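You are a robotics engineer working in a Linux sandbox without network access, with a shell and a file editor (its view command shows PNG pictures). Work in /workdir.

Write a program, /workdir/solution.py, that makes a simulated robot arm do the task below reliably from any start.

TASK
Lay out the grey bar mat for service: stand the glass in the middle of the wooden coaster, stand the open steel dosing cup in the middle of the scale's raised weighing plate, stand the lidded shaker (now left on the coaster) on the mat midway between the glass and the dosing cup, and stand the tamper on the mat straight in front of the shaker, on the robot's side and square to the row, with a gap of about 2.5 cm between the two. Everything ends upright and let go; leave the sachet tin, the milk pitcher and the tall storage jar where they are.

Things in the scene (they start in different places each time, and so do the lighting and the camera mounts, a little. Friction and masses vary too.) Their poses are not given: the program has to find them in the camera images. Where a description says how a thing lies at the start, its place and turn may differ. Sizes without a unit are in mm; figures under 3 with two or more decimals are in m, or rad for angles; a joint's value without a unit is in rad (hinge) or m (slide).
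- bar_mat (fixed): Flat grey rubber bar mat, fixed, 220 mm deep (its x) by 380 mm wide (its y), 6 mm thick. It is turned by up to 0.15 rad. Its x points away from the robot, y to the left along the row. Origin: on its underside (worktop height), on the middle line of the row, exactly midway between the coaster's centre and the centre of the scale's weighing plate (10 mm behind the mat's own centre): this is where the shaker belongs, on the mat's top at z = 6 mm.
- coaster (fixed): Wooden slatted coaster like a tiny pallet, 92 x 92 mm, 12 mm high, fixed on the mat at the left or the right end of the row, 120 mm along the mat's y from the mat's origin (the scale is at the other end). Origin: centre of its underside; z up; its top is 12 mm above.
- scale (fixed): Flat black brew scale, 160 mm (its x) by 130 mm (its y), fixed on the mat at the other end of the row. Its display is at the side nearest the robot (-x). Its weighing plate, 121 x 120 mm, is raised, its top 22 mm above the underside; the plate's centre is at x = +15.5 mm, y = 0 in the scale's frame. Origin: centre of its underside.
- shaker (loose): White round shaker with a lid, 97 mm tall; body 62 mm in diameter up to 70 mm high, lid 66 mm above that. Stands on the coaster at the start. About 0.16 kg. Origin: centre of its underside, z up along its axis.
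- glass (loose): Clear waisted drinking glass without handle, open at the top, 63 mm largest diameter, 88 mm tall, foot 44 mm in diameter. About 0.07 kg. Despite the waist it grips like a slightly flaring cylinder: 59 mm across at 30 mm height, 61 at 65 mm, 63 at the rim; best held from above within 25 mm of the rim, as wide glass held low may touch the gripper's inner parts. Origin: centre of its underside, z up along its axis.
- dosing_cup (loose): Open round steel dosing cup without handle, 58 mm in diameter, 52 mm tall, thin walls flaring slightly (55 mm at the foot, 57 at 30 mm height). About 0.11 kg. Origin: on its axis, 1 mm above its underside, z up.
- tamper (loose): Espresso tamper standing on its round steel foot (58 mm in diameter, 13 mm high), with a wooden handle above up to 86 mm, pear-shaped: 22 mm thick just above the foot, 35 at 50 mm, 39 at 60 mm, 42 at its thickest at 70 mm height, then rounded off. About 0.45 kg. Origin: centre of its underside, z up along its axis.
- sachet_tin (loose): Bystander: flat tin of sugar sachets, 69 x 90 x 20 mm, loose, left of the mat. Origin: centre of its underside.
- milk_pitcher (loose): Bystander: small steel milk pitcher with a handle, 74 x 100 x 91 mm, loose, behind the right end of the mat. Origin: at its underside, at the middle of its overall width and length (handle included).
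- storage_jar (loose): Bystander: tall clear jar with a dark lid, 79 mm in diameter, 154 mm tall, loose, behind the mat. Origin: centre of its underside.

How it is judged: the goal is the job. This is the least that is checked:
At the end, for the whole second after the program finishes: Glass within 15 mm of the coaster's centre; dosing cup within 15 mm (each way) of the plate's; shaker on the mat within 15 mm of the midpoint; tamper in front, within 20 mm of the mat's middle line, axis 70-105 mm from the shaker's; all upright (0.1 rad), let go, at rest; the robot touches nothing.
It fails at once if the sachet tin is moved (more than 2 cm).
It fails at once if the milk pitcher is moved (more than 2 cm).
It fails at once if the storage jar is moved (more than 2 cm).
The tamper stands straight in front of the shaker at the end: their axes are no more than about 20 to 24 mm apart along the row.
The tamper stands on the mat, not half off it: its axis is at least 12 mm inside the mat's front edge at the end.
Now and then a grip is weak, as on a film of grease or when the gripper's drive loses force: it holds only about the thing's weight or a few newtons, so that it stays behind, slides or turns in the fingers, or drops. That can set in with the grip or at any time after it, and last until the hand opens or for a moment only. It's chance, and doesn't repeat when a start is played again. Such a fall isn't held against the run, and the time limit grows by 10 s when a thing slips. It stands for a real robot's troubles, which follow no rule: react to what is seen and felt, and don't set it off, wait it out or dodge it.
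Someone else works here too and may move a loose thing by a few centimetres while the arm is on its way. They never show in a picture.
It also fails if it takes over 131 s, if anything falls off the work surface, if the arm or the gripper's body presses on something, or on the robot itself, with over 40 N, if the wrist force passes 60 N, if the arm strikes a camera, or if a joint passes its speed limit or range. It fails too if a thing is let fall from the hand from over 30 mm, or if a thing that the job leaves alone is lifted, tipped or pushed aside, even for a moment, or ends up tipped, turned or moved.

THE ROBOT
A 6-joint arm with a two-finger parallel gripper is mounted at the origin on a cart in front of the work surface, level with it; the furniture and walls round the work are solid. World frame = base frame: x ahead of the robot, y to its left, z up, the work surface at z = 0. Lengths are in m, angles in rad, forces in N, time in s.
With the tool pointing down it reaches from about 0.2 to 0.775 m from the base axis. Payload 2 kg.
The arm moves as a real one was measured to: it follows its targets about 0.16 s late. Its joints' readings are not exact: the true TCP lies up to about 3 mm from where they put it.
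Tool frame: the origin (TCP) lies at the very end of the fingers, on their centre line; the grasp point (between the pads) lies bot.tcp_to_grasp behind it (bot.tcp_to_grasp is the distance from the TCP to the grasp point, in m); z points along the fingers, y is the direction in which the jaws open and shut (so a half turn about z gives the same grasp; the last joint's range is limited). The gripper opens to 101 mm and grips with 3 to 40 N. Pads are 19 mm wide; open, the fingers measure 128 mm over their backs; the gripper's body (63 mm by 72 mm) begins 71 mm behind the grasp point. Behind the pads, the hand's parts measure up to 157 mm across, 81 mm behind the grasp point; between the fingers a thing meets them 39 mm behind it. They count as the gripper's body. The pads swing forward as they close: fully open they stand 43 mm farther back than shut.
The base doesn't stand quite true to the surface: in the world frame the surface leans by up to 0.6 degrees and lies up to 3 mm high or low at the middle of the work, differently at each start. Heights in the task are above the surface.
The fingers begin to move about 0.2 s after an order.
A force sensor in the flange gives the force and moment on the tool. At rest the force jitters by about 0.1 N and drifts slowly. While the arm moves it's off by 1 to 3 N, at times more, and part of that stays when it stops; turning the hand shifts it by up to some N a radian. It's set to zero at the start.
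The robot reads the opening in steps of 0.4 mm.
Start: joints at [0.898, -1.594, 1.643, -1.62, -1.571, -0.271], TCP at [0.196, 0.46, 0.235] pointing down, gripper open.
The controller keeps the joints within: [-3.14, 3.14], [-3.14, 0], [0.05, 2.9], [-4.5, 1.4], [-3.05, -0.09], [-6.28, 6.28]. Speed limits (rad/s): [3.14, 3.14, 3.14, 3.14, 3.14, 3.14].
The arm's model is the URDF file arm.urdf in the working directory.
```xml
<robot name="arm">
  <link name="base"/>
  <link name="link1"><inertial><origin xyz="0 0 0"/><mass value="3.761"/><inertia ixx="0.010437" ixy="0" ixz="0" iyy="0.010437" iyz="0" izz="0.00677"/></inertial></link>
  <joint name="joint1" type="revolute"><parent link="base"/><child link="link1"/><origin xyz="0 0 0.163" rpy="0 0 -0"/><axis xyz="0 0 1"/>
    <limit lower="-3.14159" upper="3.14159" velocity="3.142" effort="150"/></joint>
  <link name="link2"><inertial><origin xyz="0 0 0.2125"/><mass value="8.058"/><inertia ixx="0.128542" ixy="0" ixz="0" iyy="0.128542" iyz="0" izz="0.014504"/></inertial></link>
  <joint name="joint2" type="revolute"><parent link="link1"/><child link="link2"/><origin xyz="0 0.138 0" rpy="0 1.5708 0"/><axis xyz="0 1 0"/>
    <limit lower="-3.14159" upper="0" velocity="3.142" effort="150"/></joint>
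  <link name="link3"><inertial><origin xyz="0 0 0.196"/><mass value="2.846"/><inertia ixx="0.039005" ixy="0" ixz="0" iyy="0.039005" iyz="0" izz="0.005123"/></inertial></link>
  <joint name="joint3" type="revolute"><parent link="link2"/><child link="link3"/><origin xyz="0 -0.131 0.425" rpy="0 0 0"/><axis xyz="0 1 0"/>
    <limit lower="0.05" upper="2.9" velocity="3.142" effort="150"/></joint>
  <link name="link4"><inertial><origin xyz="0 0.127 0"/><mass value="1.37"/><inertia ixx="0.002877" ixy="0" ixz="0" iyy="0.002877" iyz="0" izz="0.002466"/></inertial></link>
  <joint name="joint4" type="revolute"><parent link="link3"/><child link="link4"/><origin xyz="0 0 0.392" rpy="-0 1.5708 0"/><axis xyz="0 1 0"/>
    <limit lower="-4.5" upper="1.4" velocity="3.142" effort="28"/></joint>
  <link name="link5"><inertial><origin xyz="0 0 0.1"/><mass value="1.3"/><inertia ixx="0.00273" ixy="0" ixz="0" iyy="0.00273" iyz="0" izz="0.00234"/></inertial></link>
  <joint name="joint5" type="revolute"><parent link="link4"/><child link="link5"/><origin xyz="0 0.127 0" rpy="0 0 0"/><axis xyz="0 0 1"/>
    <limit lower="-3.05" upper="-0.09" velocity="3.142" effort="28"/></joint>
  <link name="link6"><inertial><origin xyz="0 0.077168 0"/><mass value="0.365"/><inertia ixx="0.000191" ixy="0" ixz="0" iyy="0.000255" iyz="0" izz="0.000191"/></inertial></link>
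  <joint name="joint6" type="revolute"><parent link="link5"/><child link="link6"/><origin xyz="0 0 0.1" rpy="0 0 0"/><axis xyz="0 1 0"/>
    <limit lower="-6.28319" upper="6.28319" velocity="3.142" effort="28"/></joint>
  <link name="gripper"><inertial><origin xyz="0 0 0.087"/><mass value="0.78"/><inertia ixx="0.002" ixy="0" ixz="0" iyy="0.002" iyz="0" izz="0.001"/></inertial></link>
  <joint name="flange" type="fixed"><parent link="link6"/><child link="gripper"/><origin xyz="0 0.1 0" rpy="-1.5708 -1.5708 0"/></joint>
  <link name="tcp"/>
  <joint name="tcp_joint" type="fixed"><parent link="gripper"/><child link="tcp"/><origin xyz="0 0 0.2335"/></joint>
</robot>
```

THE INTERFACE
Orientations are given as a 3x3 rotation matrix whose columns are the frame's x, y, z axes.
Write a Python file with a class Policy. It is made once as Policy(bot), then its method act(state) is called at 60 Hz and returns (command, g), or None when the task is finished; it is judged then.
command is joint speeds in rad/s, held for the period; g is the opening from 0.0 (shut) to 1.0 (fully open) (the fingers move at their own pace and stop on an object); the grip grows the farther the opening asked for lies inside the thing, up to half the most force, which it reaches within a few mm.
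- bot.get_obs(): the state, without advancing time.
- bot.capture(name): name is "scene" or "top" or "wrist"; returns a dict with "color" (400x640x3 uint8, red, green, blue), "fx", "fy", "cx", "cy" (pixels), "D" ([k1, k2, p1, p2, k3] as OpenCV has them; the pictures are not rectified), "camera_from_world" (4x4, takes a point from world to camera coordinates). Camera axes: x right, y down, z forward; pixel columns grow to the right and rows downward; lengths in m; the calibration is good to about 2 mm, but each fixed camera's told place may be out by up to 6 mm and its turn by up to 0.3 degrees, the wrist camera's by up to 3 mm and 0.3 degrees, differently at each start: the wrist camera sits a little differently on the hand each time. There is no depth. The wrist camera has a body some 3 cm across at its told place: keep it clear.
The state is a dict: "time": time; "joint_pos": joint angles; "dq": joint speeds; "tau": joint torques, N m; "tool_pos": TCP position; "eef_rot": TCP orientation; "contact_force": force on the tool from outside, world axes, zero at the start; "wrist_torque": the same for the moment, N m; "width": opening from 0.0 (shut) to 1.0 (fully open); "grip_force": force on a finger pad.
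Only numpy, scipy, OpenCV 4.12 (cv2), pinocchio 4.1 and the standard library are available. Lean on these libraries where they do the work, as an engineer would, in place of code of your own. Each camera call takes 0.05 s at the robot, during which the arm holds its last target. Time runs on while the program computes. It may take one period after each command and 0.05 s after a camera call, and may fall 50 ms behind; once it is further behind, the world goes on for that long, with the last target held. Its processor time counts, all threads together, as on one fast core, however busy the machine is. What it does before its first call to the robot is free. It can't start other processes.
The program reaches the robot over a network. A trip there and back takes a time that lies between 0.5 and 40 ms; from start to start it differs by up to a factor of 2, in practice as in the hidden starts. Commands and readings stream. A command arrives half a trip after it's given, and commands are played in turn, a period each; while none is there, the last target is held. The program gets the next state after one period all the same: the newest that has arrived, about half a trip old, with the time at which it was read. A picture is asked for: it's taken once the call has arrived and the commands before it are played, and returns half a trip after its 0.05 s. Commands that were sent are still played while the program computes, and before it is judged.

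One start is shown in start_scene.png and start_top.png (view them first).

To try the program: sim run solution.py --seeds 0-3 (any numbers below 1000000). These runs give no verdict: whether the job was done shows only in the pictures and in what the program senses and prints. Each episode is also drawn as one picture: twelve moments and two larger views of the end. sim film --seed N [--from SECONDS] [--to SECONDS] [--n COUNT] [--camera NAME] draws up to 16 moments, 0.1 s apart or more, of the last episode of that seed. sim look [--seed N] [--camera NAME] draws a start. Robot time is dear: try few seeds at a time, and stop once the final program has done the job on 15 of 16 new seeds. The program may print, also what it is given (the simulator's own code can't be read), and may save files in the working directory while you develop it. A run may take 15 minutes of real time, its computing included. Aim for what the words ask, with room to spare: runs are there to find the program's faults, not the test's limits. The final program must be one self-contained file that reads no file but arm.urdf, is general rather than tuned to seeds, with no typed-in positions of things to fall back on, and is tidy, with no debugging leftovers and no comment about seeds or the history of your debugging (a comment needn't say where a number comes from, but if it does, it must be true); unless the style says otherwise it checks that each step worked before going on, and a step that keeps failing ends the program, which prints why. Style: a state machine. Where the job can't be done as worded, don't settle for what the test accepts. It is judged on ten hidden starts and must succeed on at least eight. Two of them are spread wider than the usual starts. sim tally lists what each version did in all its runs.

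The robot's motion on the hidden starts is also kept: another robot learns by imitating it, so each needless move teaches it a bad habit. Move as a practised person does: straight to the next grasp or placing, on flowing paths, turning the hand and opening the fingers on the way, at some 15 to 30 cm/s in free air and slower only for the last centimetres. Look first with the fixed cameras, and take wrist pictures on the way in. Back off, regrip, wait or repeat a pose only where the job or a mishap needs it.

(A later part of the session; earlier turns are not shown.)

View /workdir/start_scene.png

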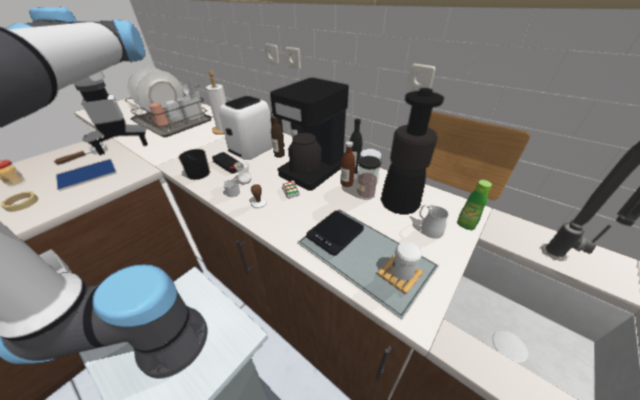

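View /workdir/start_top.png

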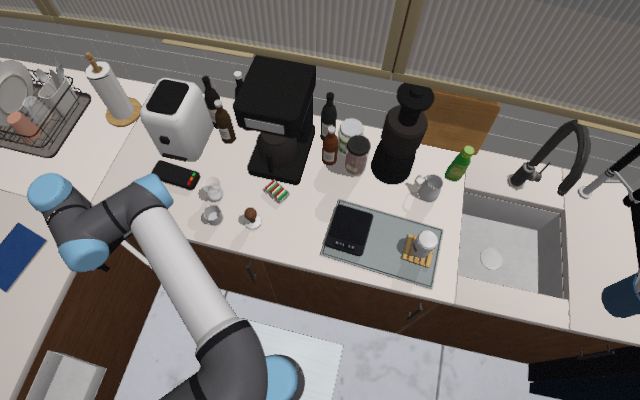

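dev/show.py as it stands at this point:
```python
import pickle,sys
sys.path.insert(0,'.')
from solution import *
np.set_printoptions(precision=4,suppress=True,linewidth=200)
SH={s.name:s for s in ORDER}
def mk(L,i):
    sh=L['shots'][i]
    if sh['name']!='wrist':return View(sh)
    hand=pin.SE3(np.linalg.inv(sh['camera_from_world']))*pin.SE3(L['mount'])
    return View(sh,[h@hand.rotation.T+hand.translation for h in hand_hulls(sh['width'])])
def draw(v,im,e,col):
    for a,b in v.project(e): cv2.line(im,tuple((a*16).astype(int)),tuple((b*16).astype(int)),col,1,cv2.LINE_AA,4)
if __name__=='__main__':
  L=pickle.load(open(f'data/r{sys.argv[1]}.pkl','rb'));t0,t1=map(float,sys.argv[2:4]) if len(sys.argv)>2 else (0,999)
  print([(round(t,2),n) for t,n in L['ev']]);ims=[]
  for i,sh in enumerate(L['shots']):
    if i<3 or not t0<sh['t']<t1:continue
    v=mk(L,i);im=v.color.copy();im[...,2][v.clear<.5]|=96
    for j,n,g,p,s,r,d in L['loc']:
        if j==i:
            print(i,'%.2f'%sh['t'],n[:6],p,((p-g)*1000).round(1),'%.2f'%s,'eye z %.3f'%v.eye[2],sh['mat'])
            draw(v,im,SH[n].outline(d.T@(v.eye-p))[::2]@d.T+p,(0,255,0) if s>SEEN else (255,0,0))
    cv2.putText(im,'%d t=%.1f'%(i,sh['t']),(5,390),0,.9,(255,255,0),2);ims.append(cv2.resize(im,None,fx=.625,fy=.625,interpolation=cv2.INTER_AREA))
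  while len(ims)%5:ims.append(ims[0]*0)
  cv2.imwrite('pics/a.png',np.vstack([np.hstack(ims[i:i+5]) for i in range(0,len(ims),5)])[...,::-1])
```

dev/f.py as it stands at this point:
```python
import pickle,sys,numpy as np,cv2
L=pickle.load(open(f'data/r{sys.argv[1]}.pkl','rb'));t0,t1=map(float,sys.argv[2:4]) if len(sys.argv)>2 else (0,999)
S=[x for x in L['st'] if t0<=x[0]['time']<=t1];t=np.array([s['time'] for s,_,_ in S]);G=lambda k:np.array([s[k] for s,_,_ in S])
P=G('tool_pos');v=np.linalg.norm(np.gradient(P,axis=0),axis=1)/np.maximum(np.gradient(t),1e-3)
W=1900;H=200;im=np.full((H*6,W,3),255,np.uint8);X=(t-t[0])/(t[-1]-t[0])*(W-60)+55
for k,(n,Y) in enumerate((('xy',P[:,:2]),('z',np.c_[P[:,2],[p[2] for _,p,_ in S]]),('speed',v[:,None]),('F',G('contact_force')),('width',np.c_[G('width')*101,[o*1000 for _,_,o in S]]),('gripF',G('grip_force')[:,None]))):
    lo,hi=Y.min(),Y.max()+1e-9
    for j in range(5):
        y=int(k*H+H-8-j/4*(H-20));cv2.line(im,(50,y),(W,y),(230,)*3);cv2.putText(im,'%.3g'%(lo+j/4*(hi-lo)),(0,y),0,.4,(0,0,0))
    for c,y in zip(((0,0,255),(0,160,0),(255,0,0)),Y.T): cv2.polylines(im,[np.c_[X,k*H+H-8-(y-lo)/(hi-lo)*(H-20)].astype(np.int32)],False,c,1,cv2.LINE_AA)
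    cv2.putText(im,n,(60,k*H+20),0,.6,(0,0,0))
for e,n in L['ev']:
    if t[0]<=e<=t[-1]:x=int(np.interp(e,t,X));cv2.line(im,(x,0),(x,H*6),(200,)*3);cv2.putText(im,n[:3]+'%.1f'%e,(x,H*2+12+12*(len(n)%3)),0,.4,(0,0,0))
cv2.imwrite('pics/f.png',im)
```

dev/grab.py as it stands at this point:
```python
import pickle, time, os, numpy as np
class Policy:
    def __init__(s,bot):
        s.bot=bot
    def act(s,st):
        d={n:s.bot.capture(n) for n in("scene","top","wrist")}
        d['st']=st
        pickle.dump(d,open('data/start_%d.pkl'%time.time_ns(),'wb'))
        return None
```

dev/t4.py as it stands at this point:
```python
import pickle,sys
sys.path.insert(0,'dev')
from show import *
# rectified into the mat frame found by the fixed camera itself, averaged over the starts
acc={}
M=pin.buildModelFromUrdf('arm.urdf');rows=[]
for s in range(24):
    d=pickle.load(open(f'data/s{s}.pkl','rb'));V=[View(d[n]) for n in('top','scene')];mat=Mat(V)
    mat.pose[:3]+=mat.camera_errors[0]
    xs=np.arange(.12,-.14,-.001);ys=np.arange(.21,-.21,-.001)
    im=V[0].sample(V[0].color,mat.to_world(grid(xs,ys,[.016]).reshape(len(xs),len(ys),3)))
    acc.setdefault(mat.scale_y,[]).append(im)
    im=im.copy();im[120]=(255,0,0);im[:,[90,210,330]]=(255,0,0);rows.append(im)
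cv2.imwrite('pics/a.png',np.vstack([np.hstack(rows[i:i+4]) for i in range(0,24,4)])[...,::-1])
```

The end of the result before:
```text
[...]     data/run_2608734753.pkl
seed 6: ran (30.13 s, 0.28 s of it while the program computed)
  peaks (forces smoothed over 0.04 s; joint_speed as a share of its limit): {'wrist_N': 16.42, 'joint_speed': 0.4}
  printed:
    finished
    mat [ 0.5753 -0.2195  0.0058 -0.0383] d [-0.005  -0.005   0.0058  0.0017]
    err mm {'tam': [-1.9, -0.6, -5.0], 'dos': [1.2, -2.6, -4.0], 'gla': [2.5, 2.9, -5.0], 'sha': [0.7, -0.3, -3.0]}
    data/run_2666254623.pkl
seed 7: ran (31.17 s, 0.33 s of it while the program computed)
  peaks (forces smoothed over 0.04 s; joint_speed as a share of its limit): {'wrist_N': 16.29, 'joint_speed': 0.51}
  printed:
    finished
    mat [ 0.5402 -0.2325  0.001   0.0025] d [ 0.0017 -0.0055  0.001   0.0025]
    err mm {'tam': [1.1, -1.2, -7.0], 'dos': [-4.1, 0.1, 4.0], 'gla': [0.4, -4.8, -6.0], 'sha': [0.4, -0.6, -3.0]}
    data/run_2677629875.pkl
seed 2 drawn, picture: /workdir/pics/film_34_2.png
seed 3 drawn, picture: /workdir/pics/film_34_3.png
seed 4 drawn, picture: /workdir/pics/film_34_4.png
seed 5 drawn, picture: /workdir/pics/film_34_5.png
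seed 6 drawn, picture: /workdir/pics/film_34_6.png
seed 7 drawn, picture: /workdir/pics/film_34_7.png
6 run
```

```bash
cd /workdir; python3 dev/show.py 2; python3 dev/f.py 2; cp pics/a.png pics/b.png; python3 dev/show.py 4 14 22
```

View /workdir/pics/b.png

View /workdir/pics/f.png

View /workdir/pics/a.png

```text
[(0.0, 'survey'), (0.0, 'approach'), (2.91, 'grip'), (3.34, 'carry'), (7.08, 'release'), (7.33, 'approach'), (9.46, 'grip'), (9.89, 'carry'), (11.94, 'release'), (12.19, 'approach'), (15.28, 'grip'), (15.71, 'carry'), (16.19, 'set_aside'), (17.51, 'regrip'), (18.29, 'grip'), (18.73, 'carry'), (23.01, 'release'), (23.26, 'approach'), (27.04, 'grip'), (27.48, 'carry'), (27.96, 'set_aside'), (28.53, 'regrip'), (29.61, 'grip'), (30.04, 'carry'), (34.08, 'release'), (34.35, 'withdraw')]
3 1.91 dosing [ 0.5594  0.3117 -0.006 ] [  3.4 -10.1  -6. ] 0.96 eye z 0.332 [ 0.5095 -0.2662  0.     -0.125 ]
3 1.91 tamper [ 0.4118  0.3096 -0.003 ] [ 3.8 -4.2 -3. ] 1.05 eye z 0.332 [ 0.5095 -0.2662  0.     -0.125 ]
4 2.38 dosing [0.5544 0.3139 0.003 ] [-5.   2.3  3. ] 1.11 eye z 0.277 [ 0.5095 -0.2662  0.     -0.125 ]
5 2.46 dosing [0.5541 0.3143 0.004 ] [-0.3  0.4  4. ] 1.09 eye z 0.260 [ 0.5095 -0.2662  0.     -0.125 ]
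6 3.86 dosing [0.5498 0.3041 0.014 ] [ 0.7 -0.7 -7. ] 1.01 eye z 0.210 [ 0.5095 -0.2662  0.     -0.125 ]
7 5.24 dosing [0.522  0.0187 0.048 ] [ 0.  -0.2  0. ] 1.03 eye z 0.244 [ 0.5095 -0.2662  0.     -0.125 ]
8 5.81 dosing [ 0.5332 -0.097   0.0538] [-0.2 -0.4  0. ] 0.97 eye z 0.250 [ 0.5089 -0.2706  0.0016 -0.1249]
9 7.88 dosing [ 0.5307 -0.1519  0.0328] [-2.9  1.   5. ] 1.23 eye z 0.258 [ 0.5089 -0.2707 -0.0006 -0.1232]
10 8.56 shaker [ 0.4926 -0.3934  0.0108] [ 4.  -5.3 -7. ] 0.96 eye z 0.334 [ 0.5116 -0.2708 -0.0002 -0.1243]
11 8.97 shaker [ 0.4921 -0.3924  0.012 ] [-0.5  1.  -5. ] 1.12 eye z 0.317 [ 0.5113 -0.271  -0.001  -0.127 ]
12 9.06 shaker [ 0.4919 -0.392   0.0132] [-0.2  0.4 -4. ] 1.11 eye z 0.304 [ 0.5108 -0.2707 -0.0008 -0.1273]
13 10.71 shaker [ 0.503  -0.3268  0.0407] [ 0.7 -0.1 -1. ] 0.89 eye z 0.271 [ 0.5108 -0.2707 -0.0008 -0.1273]
14 12.74 shaker [ 0.5107 -0.2707  0.0031] [-0.3 -0.3 -2. ] 1.22 eye z 0.271 [ 0.511  -0.2705 -0.0012 -0.1269]
15 14.11 glass [ 0.4207  0.2069 -0.0049] [48.7 53.1 -4. ] 0.85 eye z 0.331 [ 0.5111 -0.2703 -0.0009 -0.1257]
16 14.78 glass [0.4182 0.202  0.0021] [-2.4 -4.9  3. ] 0.93 eye z 0.293 [ 0.511  -0.2702 -0.0009 -0.1255]
16 14.78 tamper [ 0.4129  0.3138 -0.0039] [ 1.1  4.2 -3. ] 1.06 eye z 0.293 [ 0.511  -0.2702 -0.0009 -0.1255]
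17 14.86 glass [ 0.42    0.2023 -0.0019] [ 1.8  0.3 -1. ] 0.96 eye z 0.281 [ 0.511  -0.2702 -0.0009 -0.1254]
18 16.19 glass [0.4236 0.1941 0.001 ] [  3.1  -2.4 -14. ] 0.74 eye z 0.237 [ 0.511  -0.2702 -0.0009 -0.1254]
19 17.91 glass [ 0.4217  0.1759 -0.0009] [-3.3  1.8  0. ] 0.90 eye z 0.220 [ 0.511  -0.2702 -0.0009 -0.1254]
20 19.21 glass [0.425  0.1709 0.0139] [ 1.6  0.8 -2. ] 0.60 eye z 0.238 [ 0.511  -0.2702 -0.0009 -0.1254]
21 21.11 glass [ 0.4238 -0.2362  0.045 ] [-0.1 -3.6 -7. ] 0.65 eye z 0.276 [ 0.511  -0.2702 -0.0009 -0.1254]
22 21.68 glass [ 0.4561 -0.3403  0.0478] [0.  1.5 5. ] 0.57 eye z 0.274 [ 0.5112 -0.2705 -0.0014 -0.1255]
23 23.81 glass [ 0.4855 -0.3876  0.0139] [-0.7  0.6 -3. ] 0.86 eye z 0.275 [ 0.5112 -0.2705 -0.0014 -0.1258]
24 26.09 tamper [ 0.4125  0.3148 -0.0051] [-0.4  1.1 -4. ] 1.01 eye z 0.329 [ 0.5112 -0.2702 -0.0011 -0.126 ]
25 26.49 tamper [ 0.4122  0.3132 -0.0041] [-0.3 -1.7 -3. ] 1.10 eye z 0.308 [ 0.5112 -0.2702 -0.0011 -0.126 ]
26 26.64 tamper [ 0.4123  0.3126 -0.0031] [ 0.1 -0.5 -2. ] 1.13 eye z 0.286 [ 0.5112 -0.2702 -0.0011 -0.1261]
27 27.96 tamper [ 0.4146  0.306  -0.003 ] [  2.2  -1.  -17. ] 0.98 eye z 0.237 [ 0.5112 -0.2702 -0.0011 -0.1261]
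28 28.97 tamper [ 0.4145  0.2865 -0.0031] [-0.3  0.8 -2. ] 1.00 eye z 0.241 [ 0.5112 -0.2702 -0.0011 -0.1261]
29 30.52 tamper [0.4155 0.2804 0.0127] [ 1.3 -0.3 -1. ] 1.06 eye z 0.237 [ 0.5112 -0.2702 -0.0011 -0.1261]
30 32.28 tamper [ 0.4223 -0.0938  0.0536] [-1.  -0.1  2. ] 1.07 eye z 0.275 [ 0.5112 -0.2702 -0.0011 -0.1261]
31 32.83 tamper [ 0.4252 -0.2044  0.0521] [-0.2  0.   0. ] 1.02 eye z 0.274 [ 0.5112 -0.2702 -0.0011 -0.1261]
32 35.60 dosing [ 0.5304 -0.1529  0.0317] [-0.3 -1.   5. ] 1.22 eye z 0.344 [ 0.5112 -0.2703 -0.0013 -0.1264]
32 35.60 shaker [ 0.5107 -0.2707  0.0017] [ 0. -0. -3.] 1.19 eye z 0.344 [ 0.5112 -0.2703 -0.0013 -0.1264]
32 35.60 glass [ 0.4859 -0.3915  0.0107] [ 0.4 -3.9 -6. ] 0.73 eye z 0.344 [ 0.5112 -0.2703 -0.0013 -0.1264]
32 35.60 tamper [ 0.4259 -0.2597 -0.0013] [-0.8 -0.4 -6. ] 1.24 eye z 0.344 [ 0.5112 -0.2703 -0.0013 -0.1264]
[(0.0, 'survey'), (0.0, 'approach'), (2.84, 'grip'), (3.27, 'carry'), (6.67, 'release'), (6.94, 'approach'), (9.04, 'grip'), (9.49, 'carry'), (11.54, 'release'), (11.81, 'approach'), (14.35, 'grip'), (14.78, 'carry'), (16.78, 'set_aside'), (18.75, 'regrip'), (19.55, 'grip'), (19.98, 'carry'), (21.92, 'release'), (22.17, 'approach'), (26.06, 'grip'), (26.51, 'carry'), (31.01, 'release'), (31.27, 'withdraw')]
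18 15.27 glass [0.502  0.1561 0.0187] [-0.3  0.2  1. ] 0.59 eye z 0.239 [ 0.5507 -0.1896  0.0037 -0.1217]
19 16.78 glass [ 0.4702 -0.1572  0.0413] [  3.6  -2.3 -15. ] 0.67 eye z 0.277 [ 0.5508 -0.1896  0.0036 -0.1218]
20 19.15 glass [ 0.4712 -0.1897  0.0072] [-1.9  1.7 -2. ] 0.97 eye z 0.228 [ 0.551  -0.1898  0.0032 -0.1221]
21 20.88 glass [ 0.493  -0.2635  0.0472] [-0.5 -0.7  1. ] 0.58 eye z 0.268 [ 0.551  -0.1898  0.0032 -0.1221]
```

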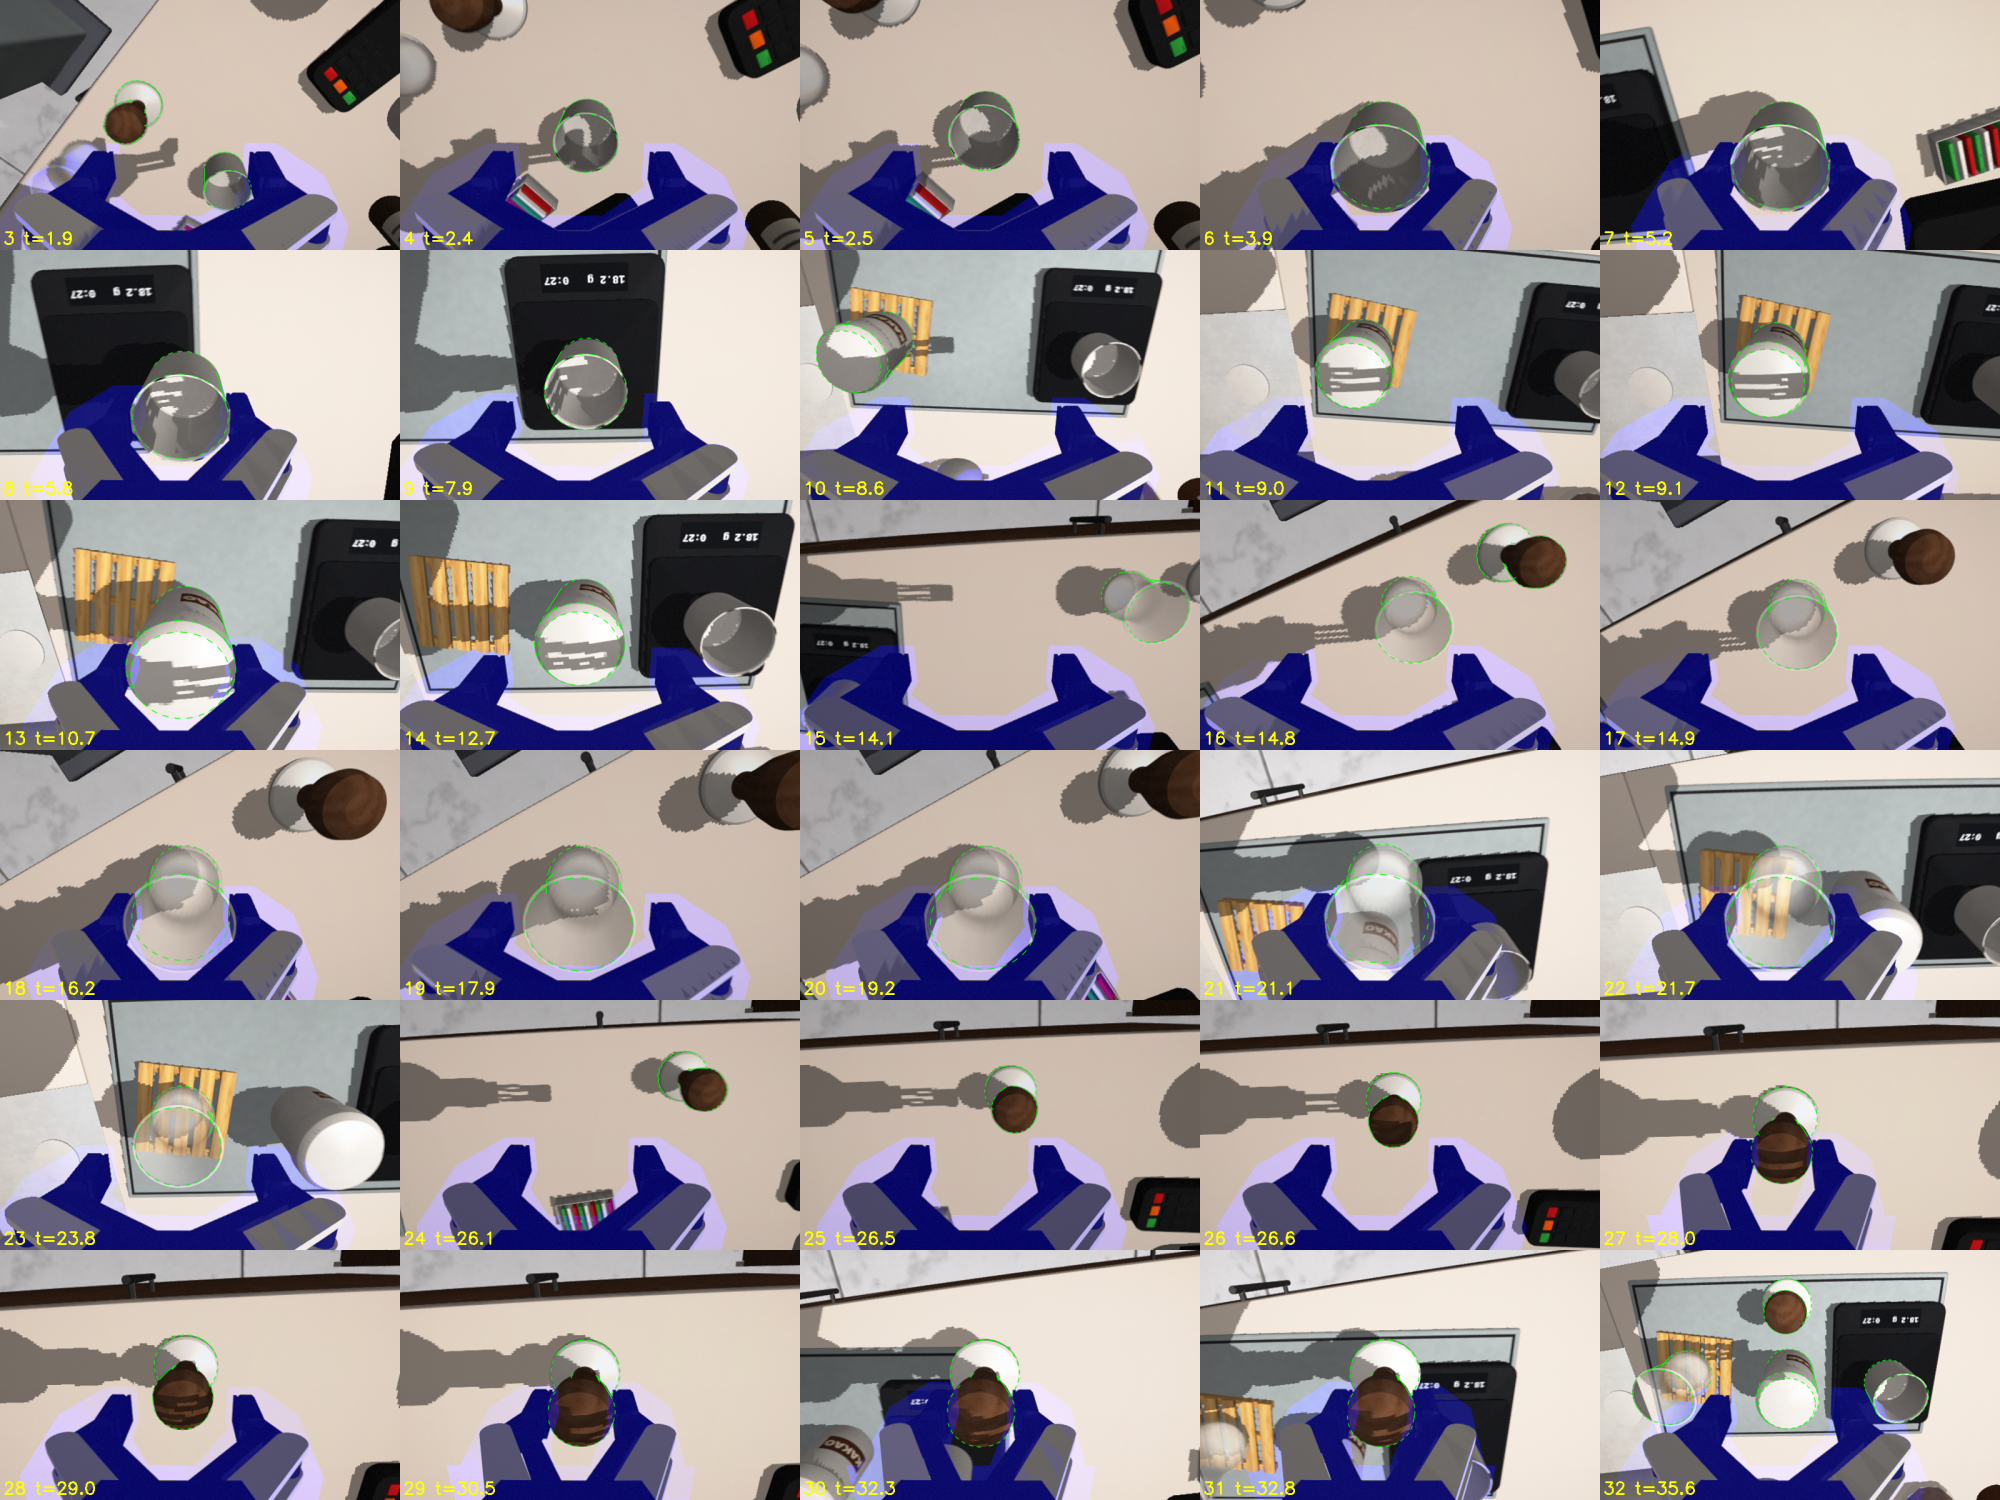

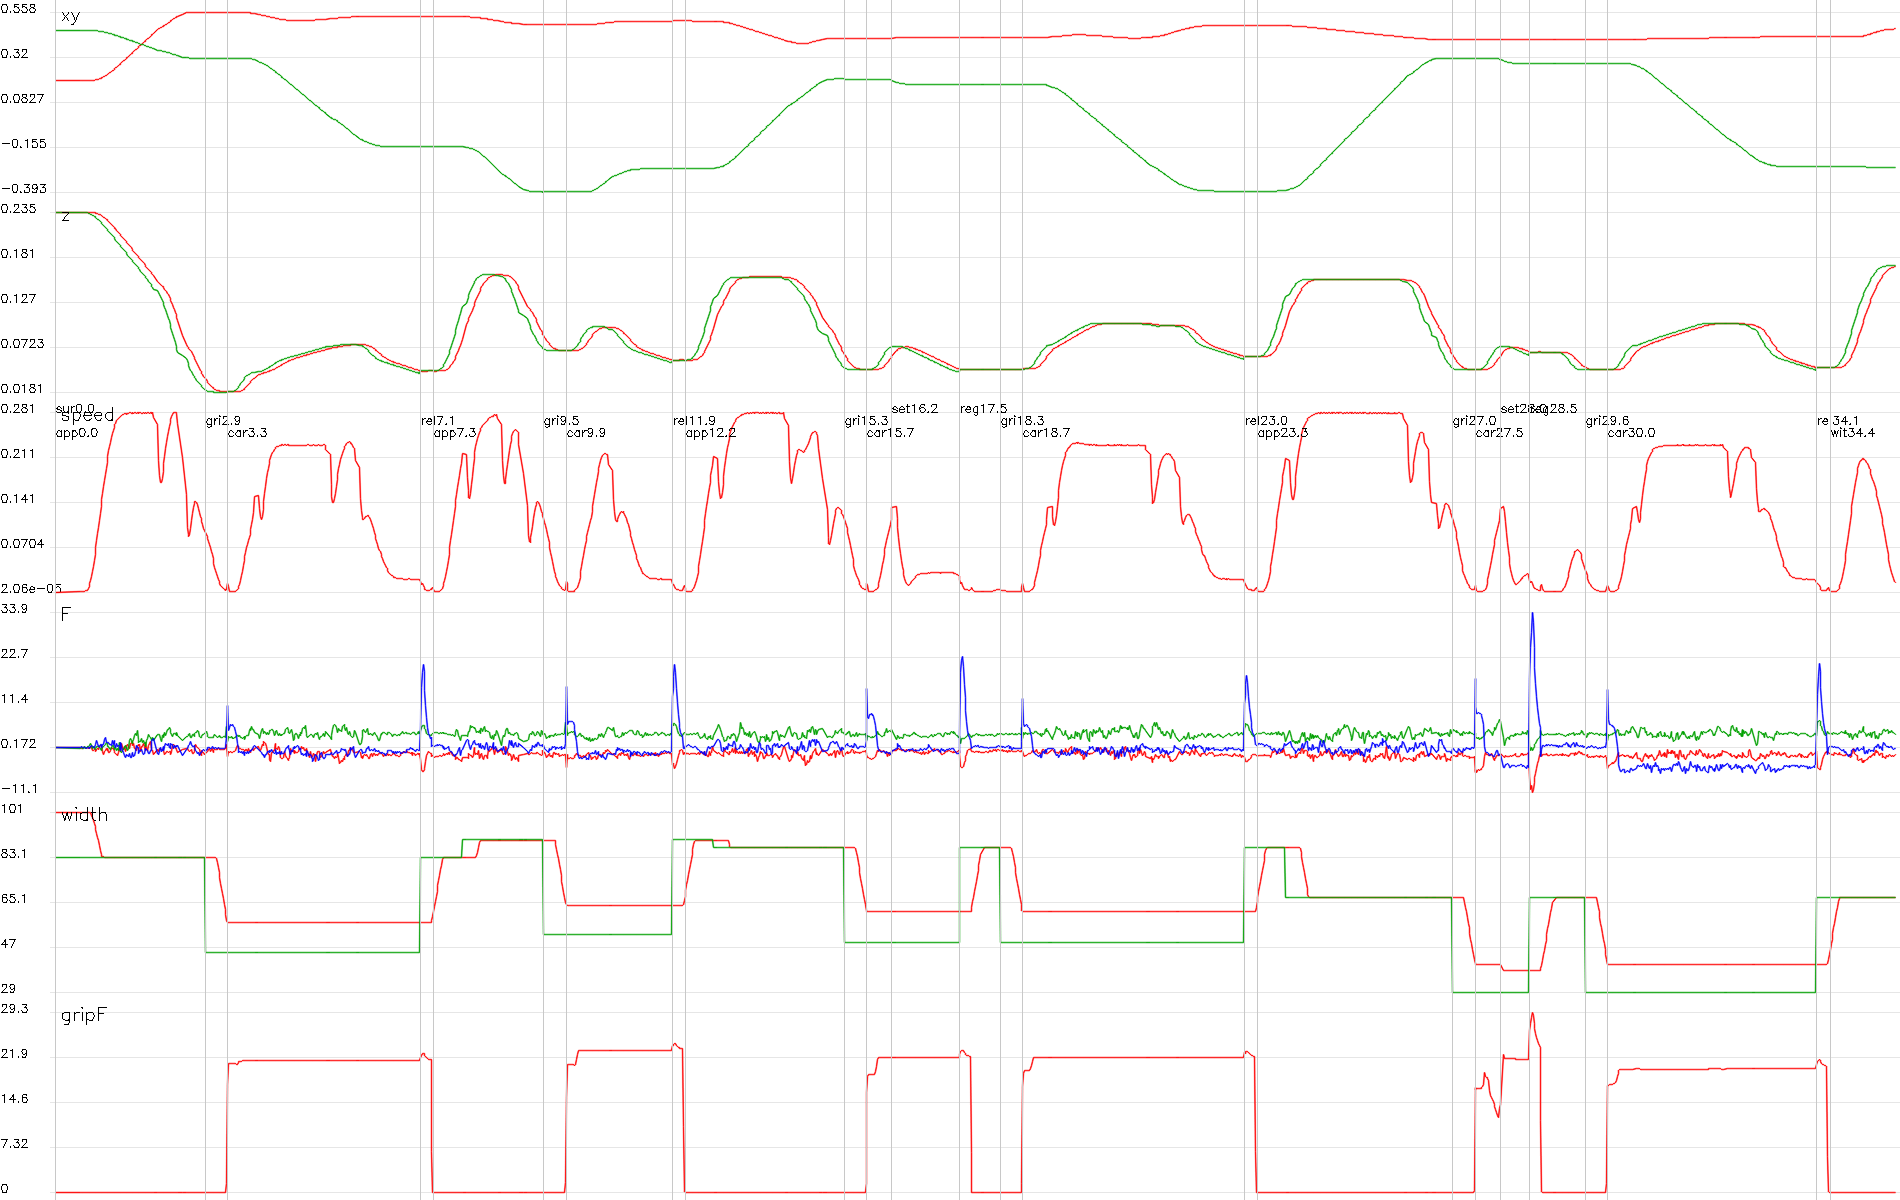

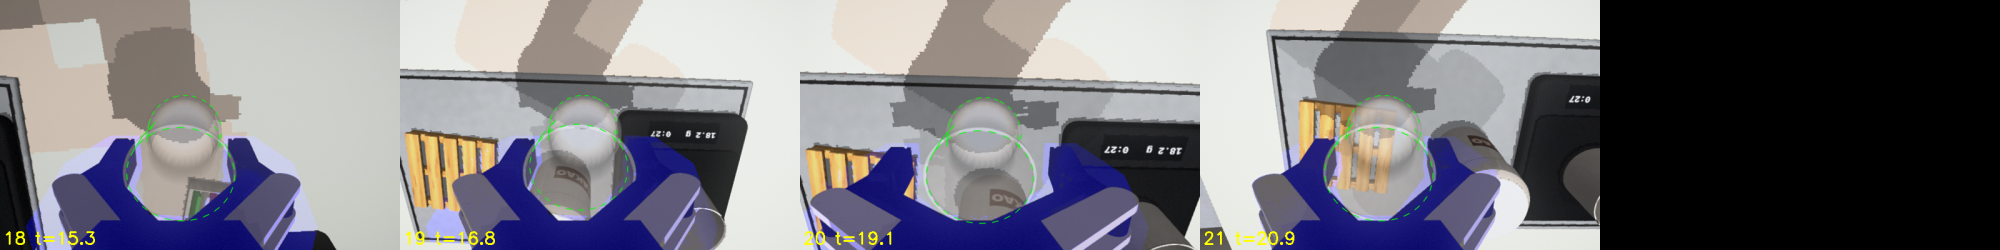

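```bash
cd /workdir; sim run dev/grab.py --seeds 100-139 | grep -c ran; i=24; for f in $(ls data/start_*|sort); do mv $f data/s$i.pkl; i=$((i+1)); done
python3 - <<'E'
import pickle
for k,s in enumerate((2,)):
    L=pickle.load(open(f'data/r{s}.pkl','rb'));pickle.dump(dict(top=L['shots'][1],scene=L['shots'][2],st=L['st'][0][0]),open(f'data/s{64+k}.pkl','wb'))
E
cat > dev/t6.py <<'E'
import sys;sys.path.insert(0,'dev')
from show import *
from multiprocessing import Pool
M=pin.buildModelFromUrdf('arm.urdf')
def one(s):
    d=pickle.load(open(f'data/s{s}.pkl','rb'));arm=Arm(M,d['st']);V=[View(d[n],arm.hulls(d['st']['joint_pos'])) for n in('top','scene')]
    mat=Mat(V);f=find_loose(V,mat)
    xs,ys=np.arange(.34,.68,.004),np.arange(mat.pose[1],.56,.004);P=grid(xs,ys,[0.]);o=[]
    free=~mat.covers(MAT_BOX,P,.01)
    for sh in(TAMPER,CUP,GLASS):
        S=fixed_scores(V,mat,sh,xs,ys,0).ravel()*free;d_=np.linalg.norm(P-f[sh][0],axis=1);o.append('%.2f/%.2f'%(S.max(),S[d_>.03].max()));free&=d_>.055
    r=[]
    for v,e in zip(V,mat.camera_errors):
        im=cv2.resize(v.color,None,fx=2,fy=2)
        for sh,col in((TAMPER,(255,0,0)),(CUP,(0,200,0)),(GLASS,(0,0,255))):
            cv2.circle(im,tuple((v.project(f[sh][0]+e)*2).astype(int)),2,col,-1)
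        u,w=(v.project(np.array([.5,.26,.03]))*2).astype(int);r.append(im[w-90:w+90,u-120:u+120])
    r=np.hstack(r);cv2.putText(r,str(s),(0,175),0,.6,(255,255,0),2)
    return r,(s,o,round(float(mat.score),2),round(float(f[SHAKER][1]),2)),(mat,{k.name:v[0] for k,v in f.items()})
R=Pool(4).map(one,range(24,68-3))
for r in R:print(r[1])
ims=[r[0] for r in R];ims+=[ims[0]*0]*(-len(ims)%4)
cv2.imwrite('pics/a.png',np.vstack([np.hstack(ims[i:i+4]) for i in range(0,len(ims),4)])[...,::-1])
E
python3 dev/t6.py
```

View /workdir/pics/a.png

```text
40
(24, ['0.74/0.49', '0.92/0.53', '0.59/0.49'], 1.18, 0.84)
(25, ['0.99/0.41', '0.92/0.69', '0.81/0.43'], 1.07, 0.78)
(26, ['0.68/0.42', '0.97/0.45', '0.68/0.36'], 1.21, 0.82)
(27, ['0.94/0.43', '1.09/0.62', '0.64/0.43'], 1.22, 0.8)
(28, ['1.01/0.48', '1.11/0.75', '0.66/0.51'], 1.18, 0.72)
(29, ['0.88/0.44', '1.08/0.55', '0.61/0.45'], 1.15, 0.78)
(30, ['0.77/0.42', '1.08/0.63', '0.73/0.51'], 1.19, 0.84)
(31, ['0.85/0.31', '0.95/0.49', '0.64/0.41'], 1.1, 0.65)
(32, ['0.96/0.38', '0.98/0.67', '0.66/0.43'], 1.2, 0.69)
(33, ['0.58/0.32', '0.76/0.43', '0.48/0.40'], 1.18, 0.61)
(34, ['0.73/0.42', '0.92/0.59', '0.70/0.38'], 1.12, 0.73)
(35, ['0.98/0.40', '1.13/0.71', '0.61/0.43'], 1.25, 0.8)
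(36, ['0.74/0.40', '0.96/0.64', '0.71/0.41'], 1.25, 0.84)
(37, ['1.04/0.51', '1.16/0.73', '0.68/0.54'], 1.16, 0.74)
(38, ['1.03/0.42', '1.10/0.69', '0.61/0.36'], 1.25, 0.87)
(39, ['1.04/0.31', '1.12/0.58', '0.54/0.41'], 1.28, 0.77)
(40, ['1.02/0.49', '1.14/0.66', '0.87/0.39'], 1.18, 0.8)
(41, ['0.80/0.36', '0.72/0.62', '0.68/0.38'], 1.22, 0.7)
(42, ['0.87/0.31', '1.10/0.65', '0.62/0.37'], 1.2, 0.8)
(43, ['1.00/0.56', '1.08/0.80', '0.65/0.58'], 1.18, 0.77)
(44, ['0.79/0.28', '1.03/0.47', '0.55/0.45'], 1.19, 0.76)
(45, ['0.92/0.40', '1.06/0.70', '0.77/0.41'], 1.14, 0.83)
(46, ['1.06/0.42', '1.08/0.57', '0.62/0.45'], 1.21, 0.84)
(47, ['0.76/0.33', '1.08/0.58', '0.63/0.55'], 1.04, 0.81)
(48, ['0.84/0.63', '1.14/0.80', '0.67/0.57'], 1.15, 0.77)
(49, ['1.04/0.39', '1.04/0.67', '0.69/0.44'], 1.2, 0.85)
(50, ['0.89/0.34', '1.08/0.64', '0.74/0.39'], 1.14, 0.75)
(51, ['0.88/0.36', '1.02/0.69', '0.64/0.42'], 0.97, 0.78)
(52, ['0.78/0.34', '0.94/0.62', '0.64/0.38'], 1.2, 0.71)
(53, ['0.71/0.31', '1.04/0.43', '0.53/0.40'], 1.1, 0.75)
(54, ['0.66/0.39', '1.01/0.58', '0.69/0.39'], 1.13, 0.82)
(55, ['0.83/0.38', '0.93/0.53', '0.50/0.44'], 1.24, 0.8)
(56, ['0.68/0.30', '0.91/0.41', '0.46/0.43'], 1.17, 0.74)
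(57, ['0.89/0.32', '0.69/0.41', '0.47/0.40'], 1.16, 0.71)
(58, ['0.76/0.46', '0.87/0.44', '0.41/0.39'], 1.17, 0.8)
(59, ['0.81/0.42', '0.94/0.42', '0.47/0.46'], 1.03, 0.8)
(60, ['1.02/0.38', '1.06/0.63', '0.69/0.43'], 1.11, 0.74)
(61, ['0.86/0.44', '1.17/0.77', '0.74/0.41'], 1.15, 0.82)
(62, ['0.94/0.41', '1.12/0.47', '0.53/0.43'], 1.2, 0.75)
(63, ['0.87/0.29', '0.92/0.39', '0.52/0.42'], 1.2, 0.81)
(64, ['0.68/0.48', '0.94/0.52', '0.48/0.44'], 1.13, 0.73)
```

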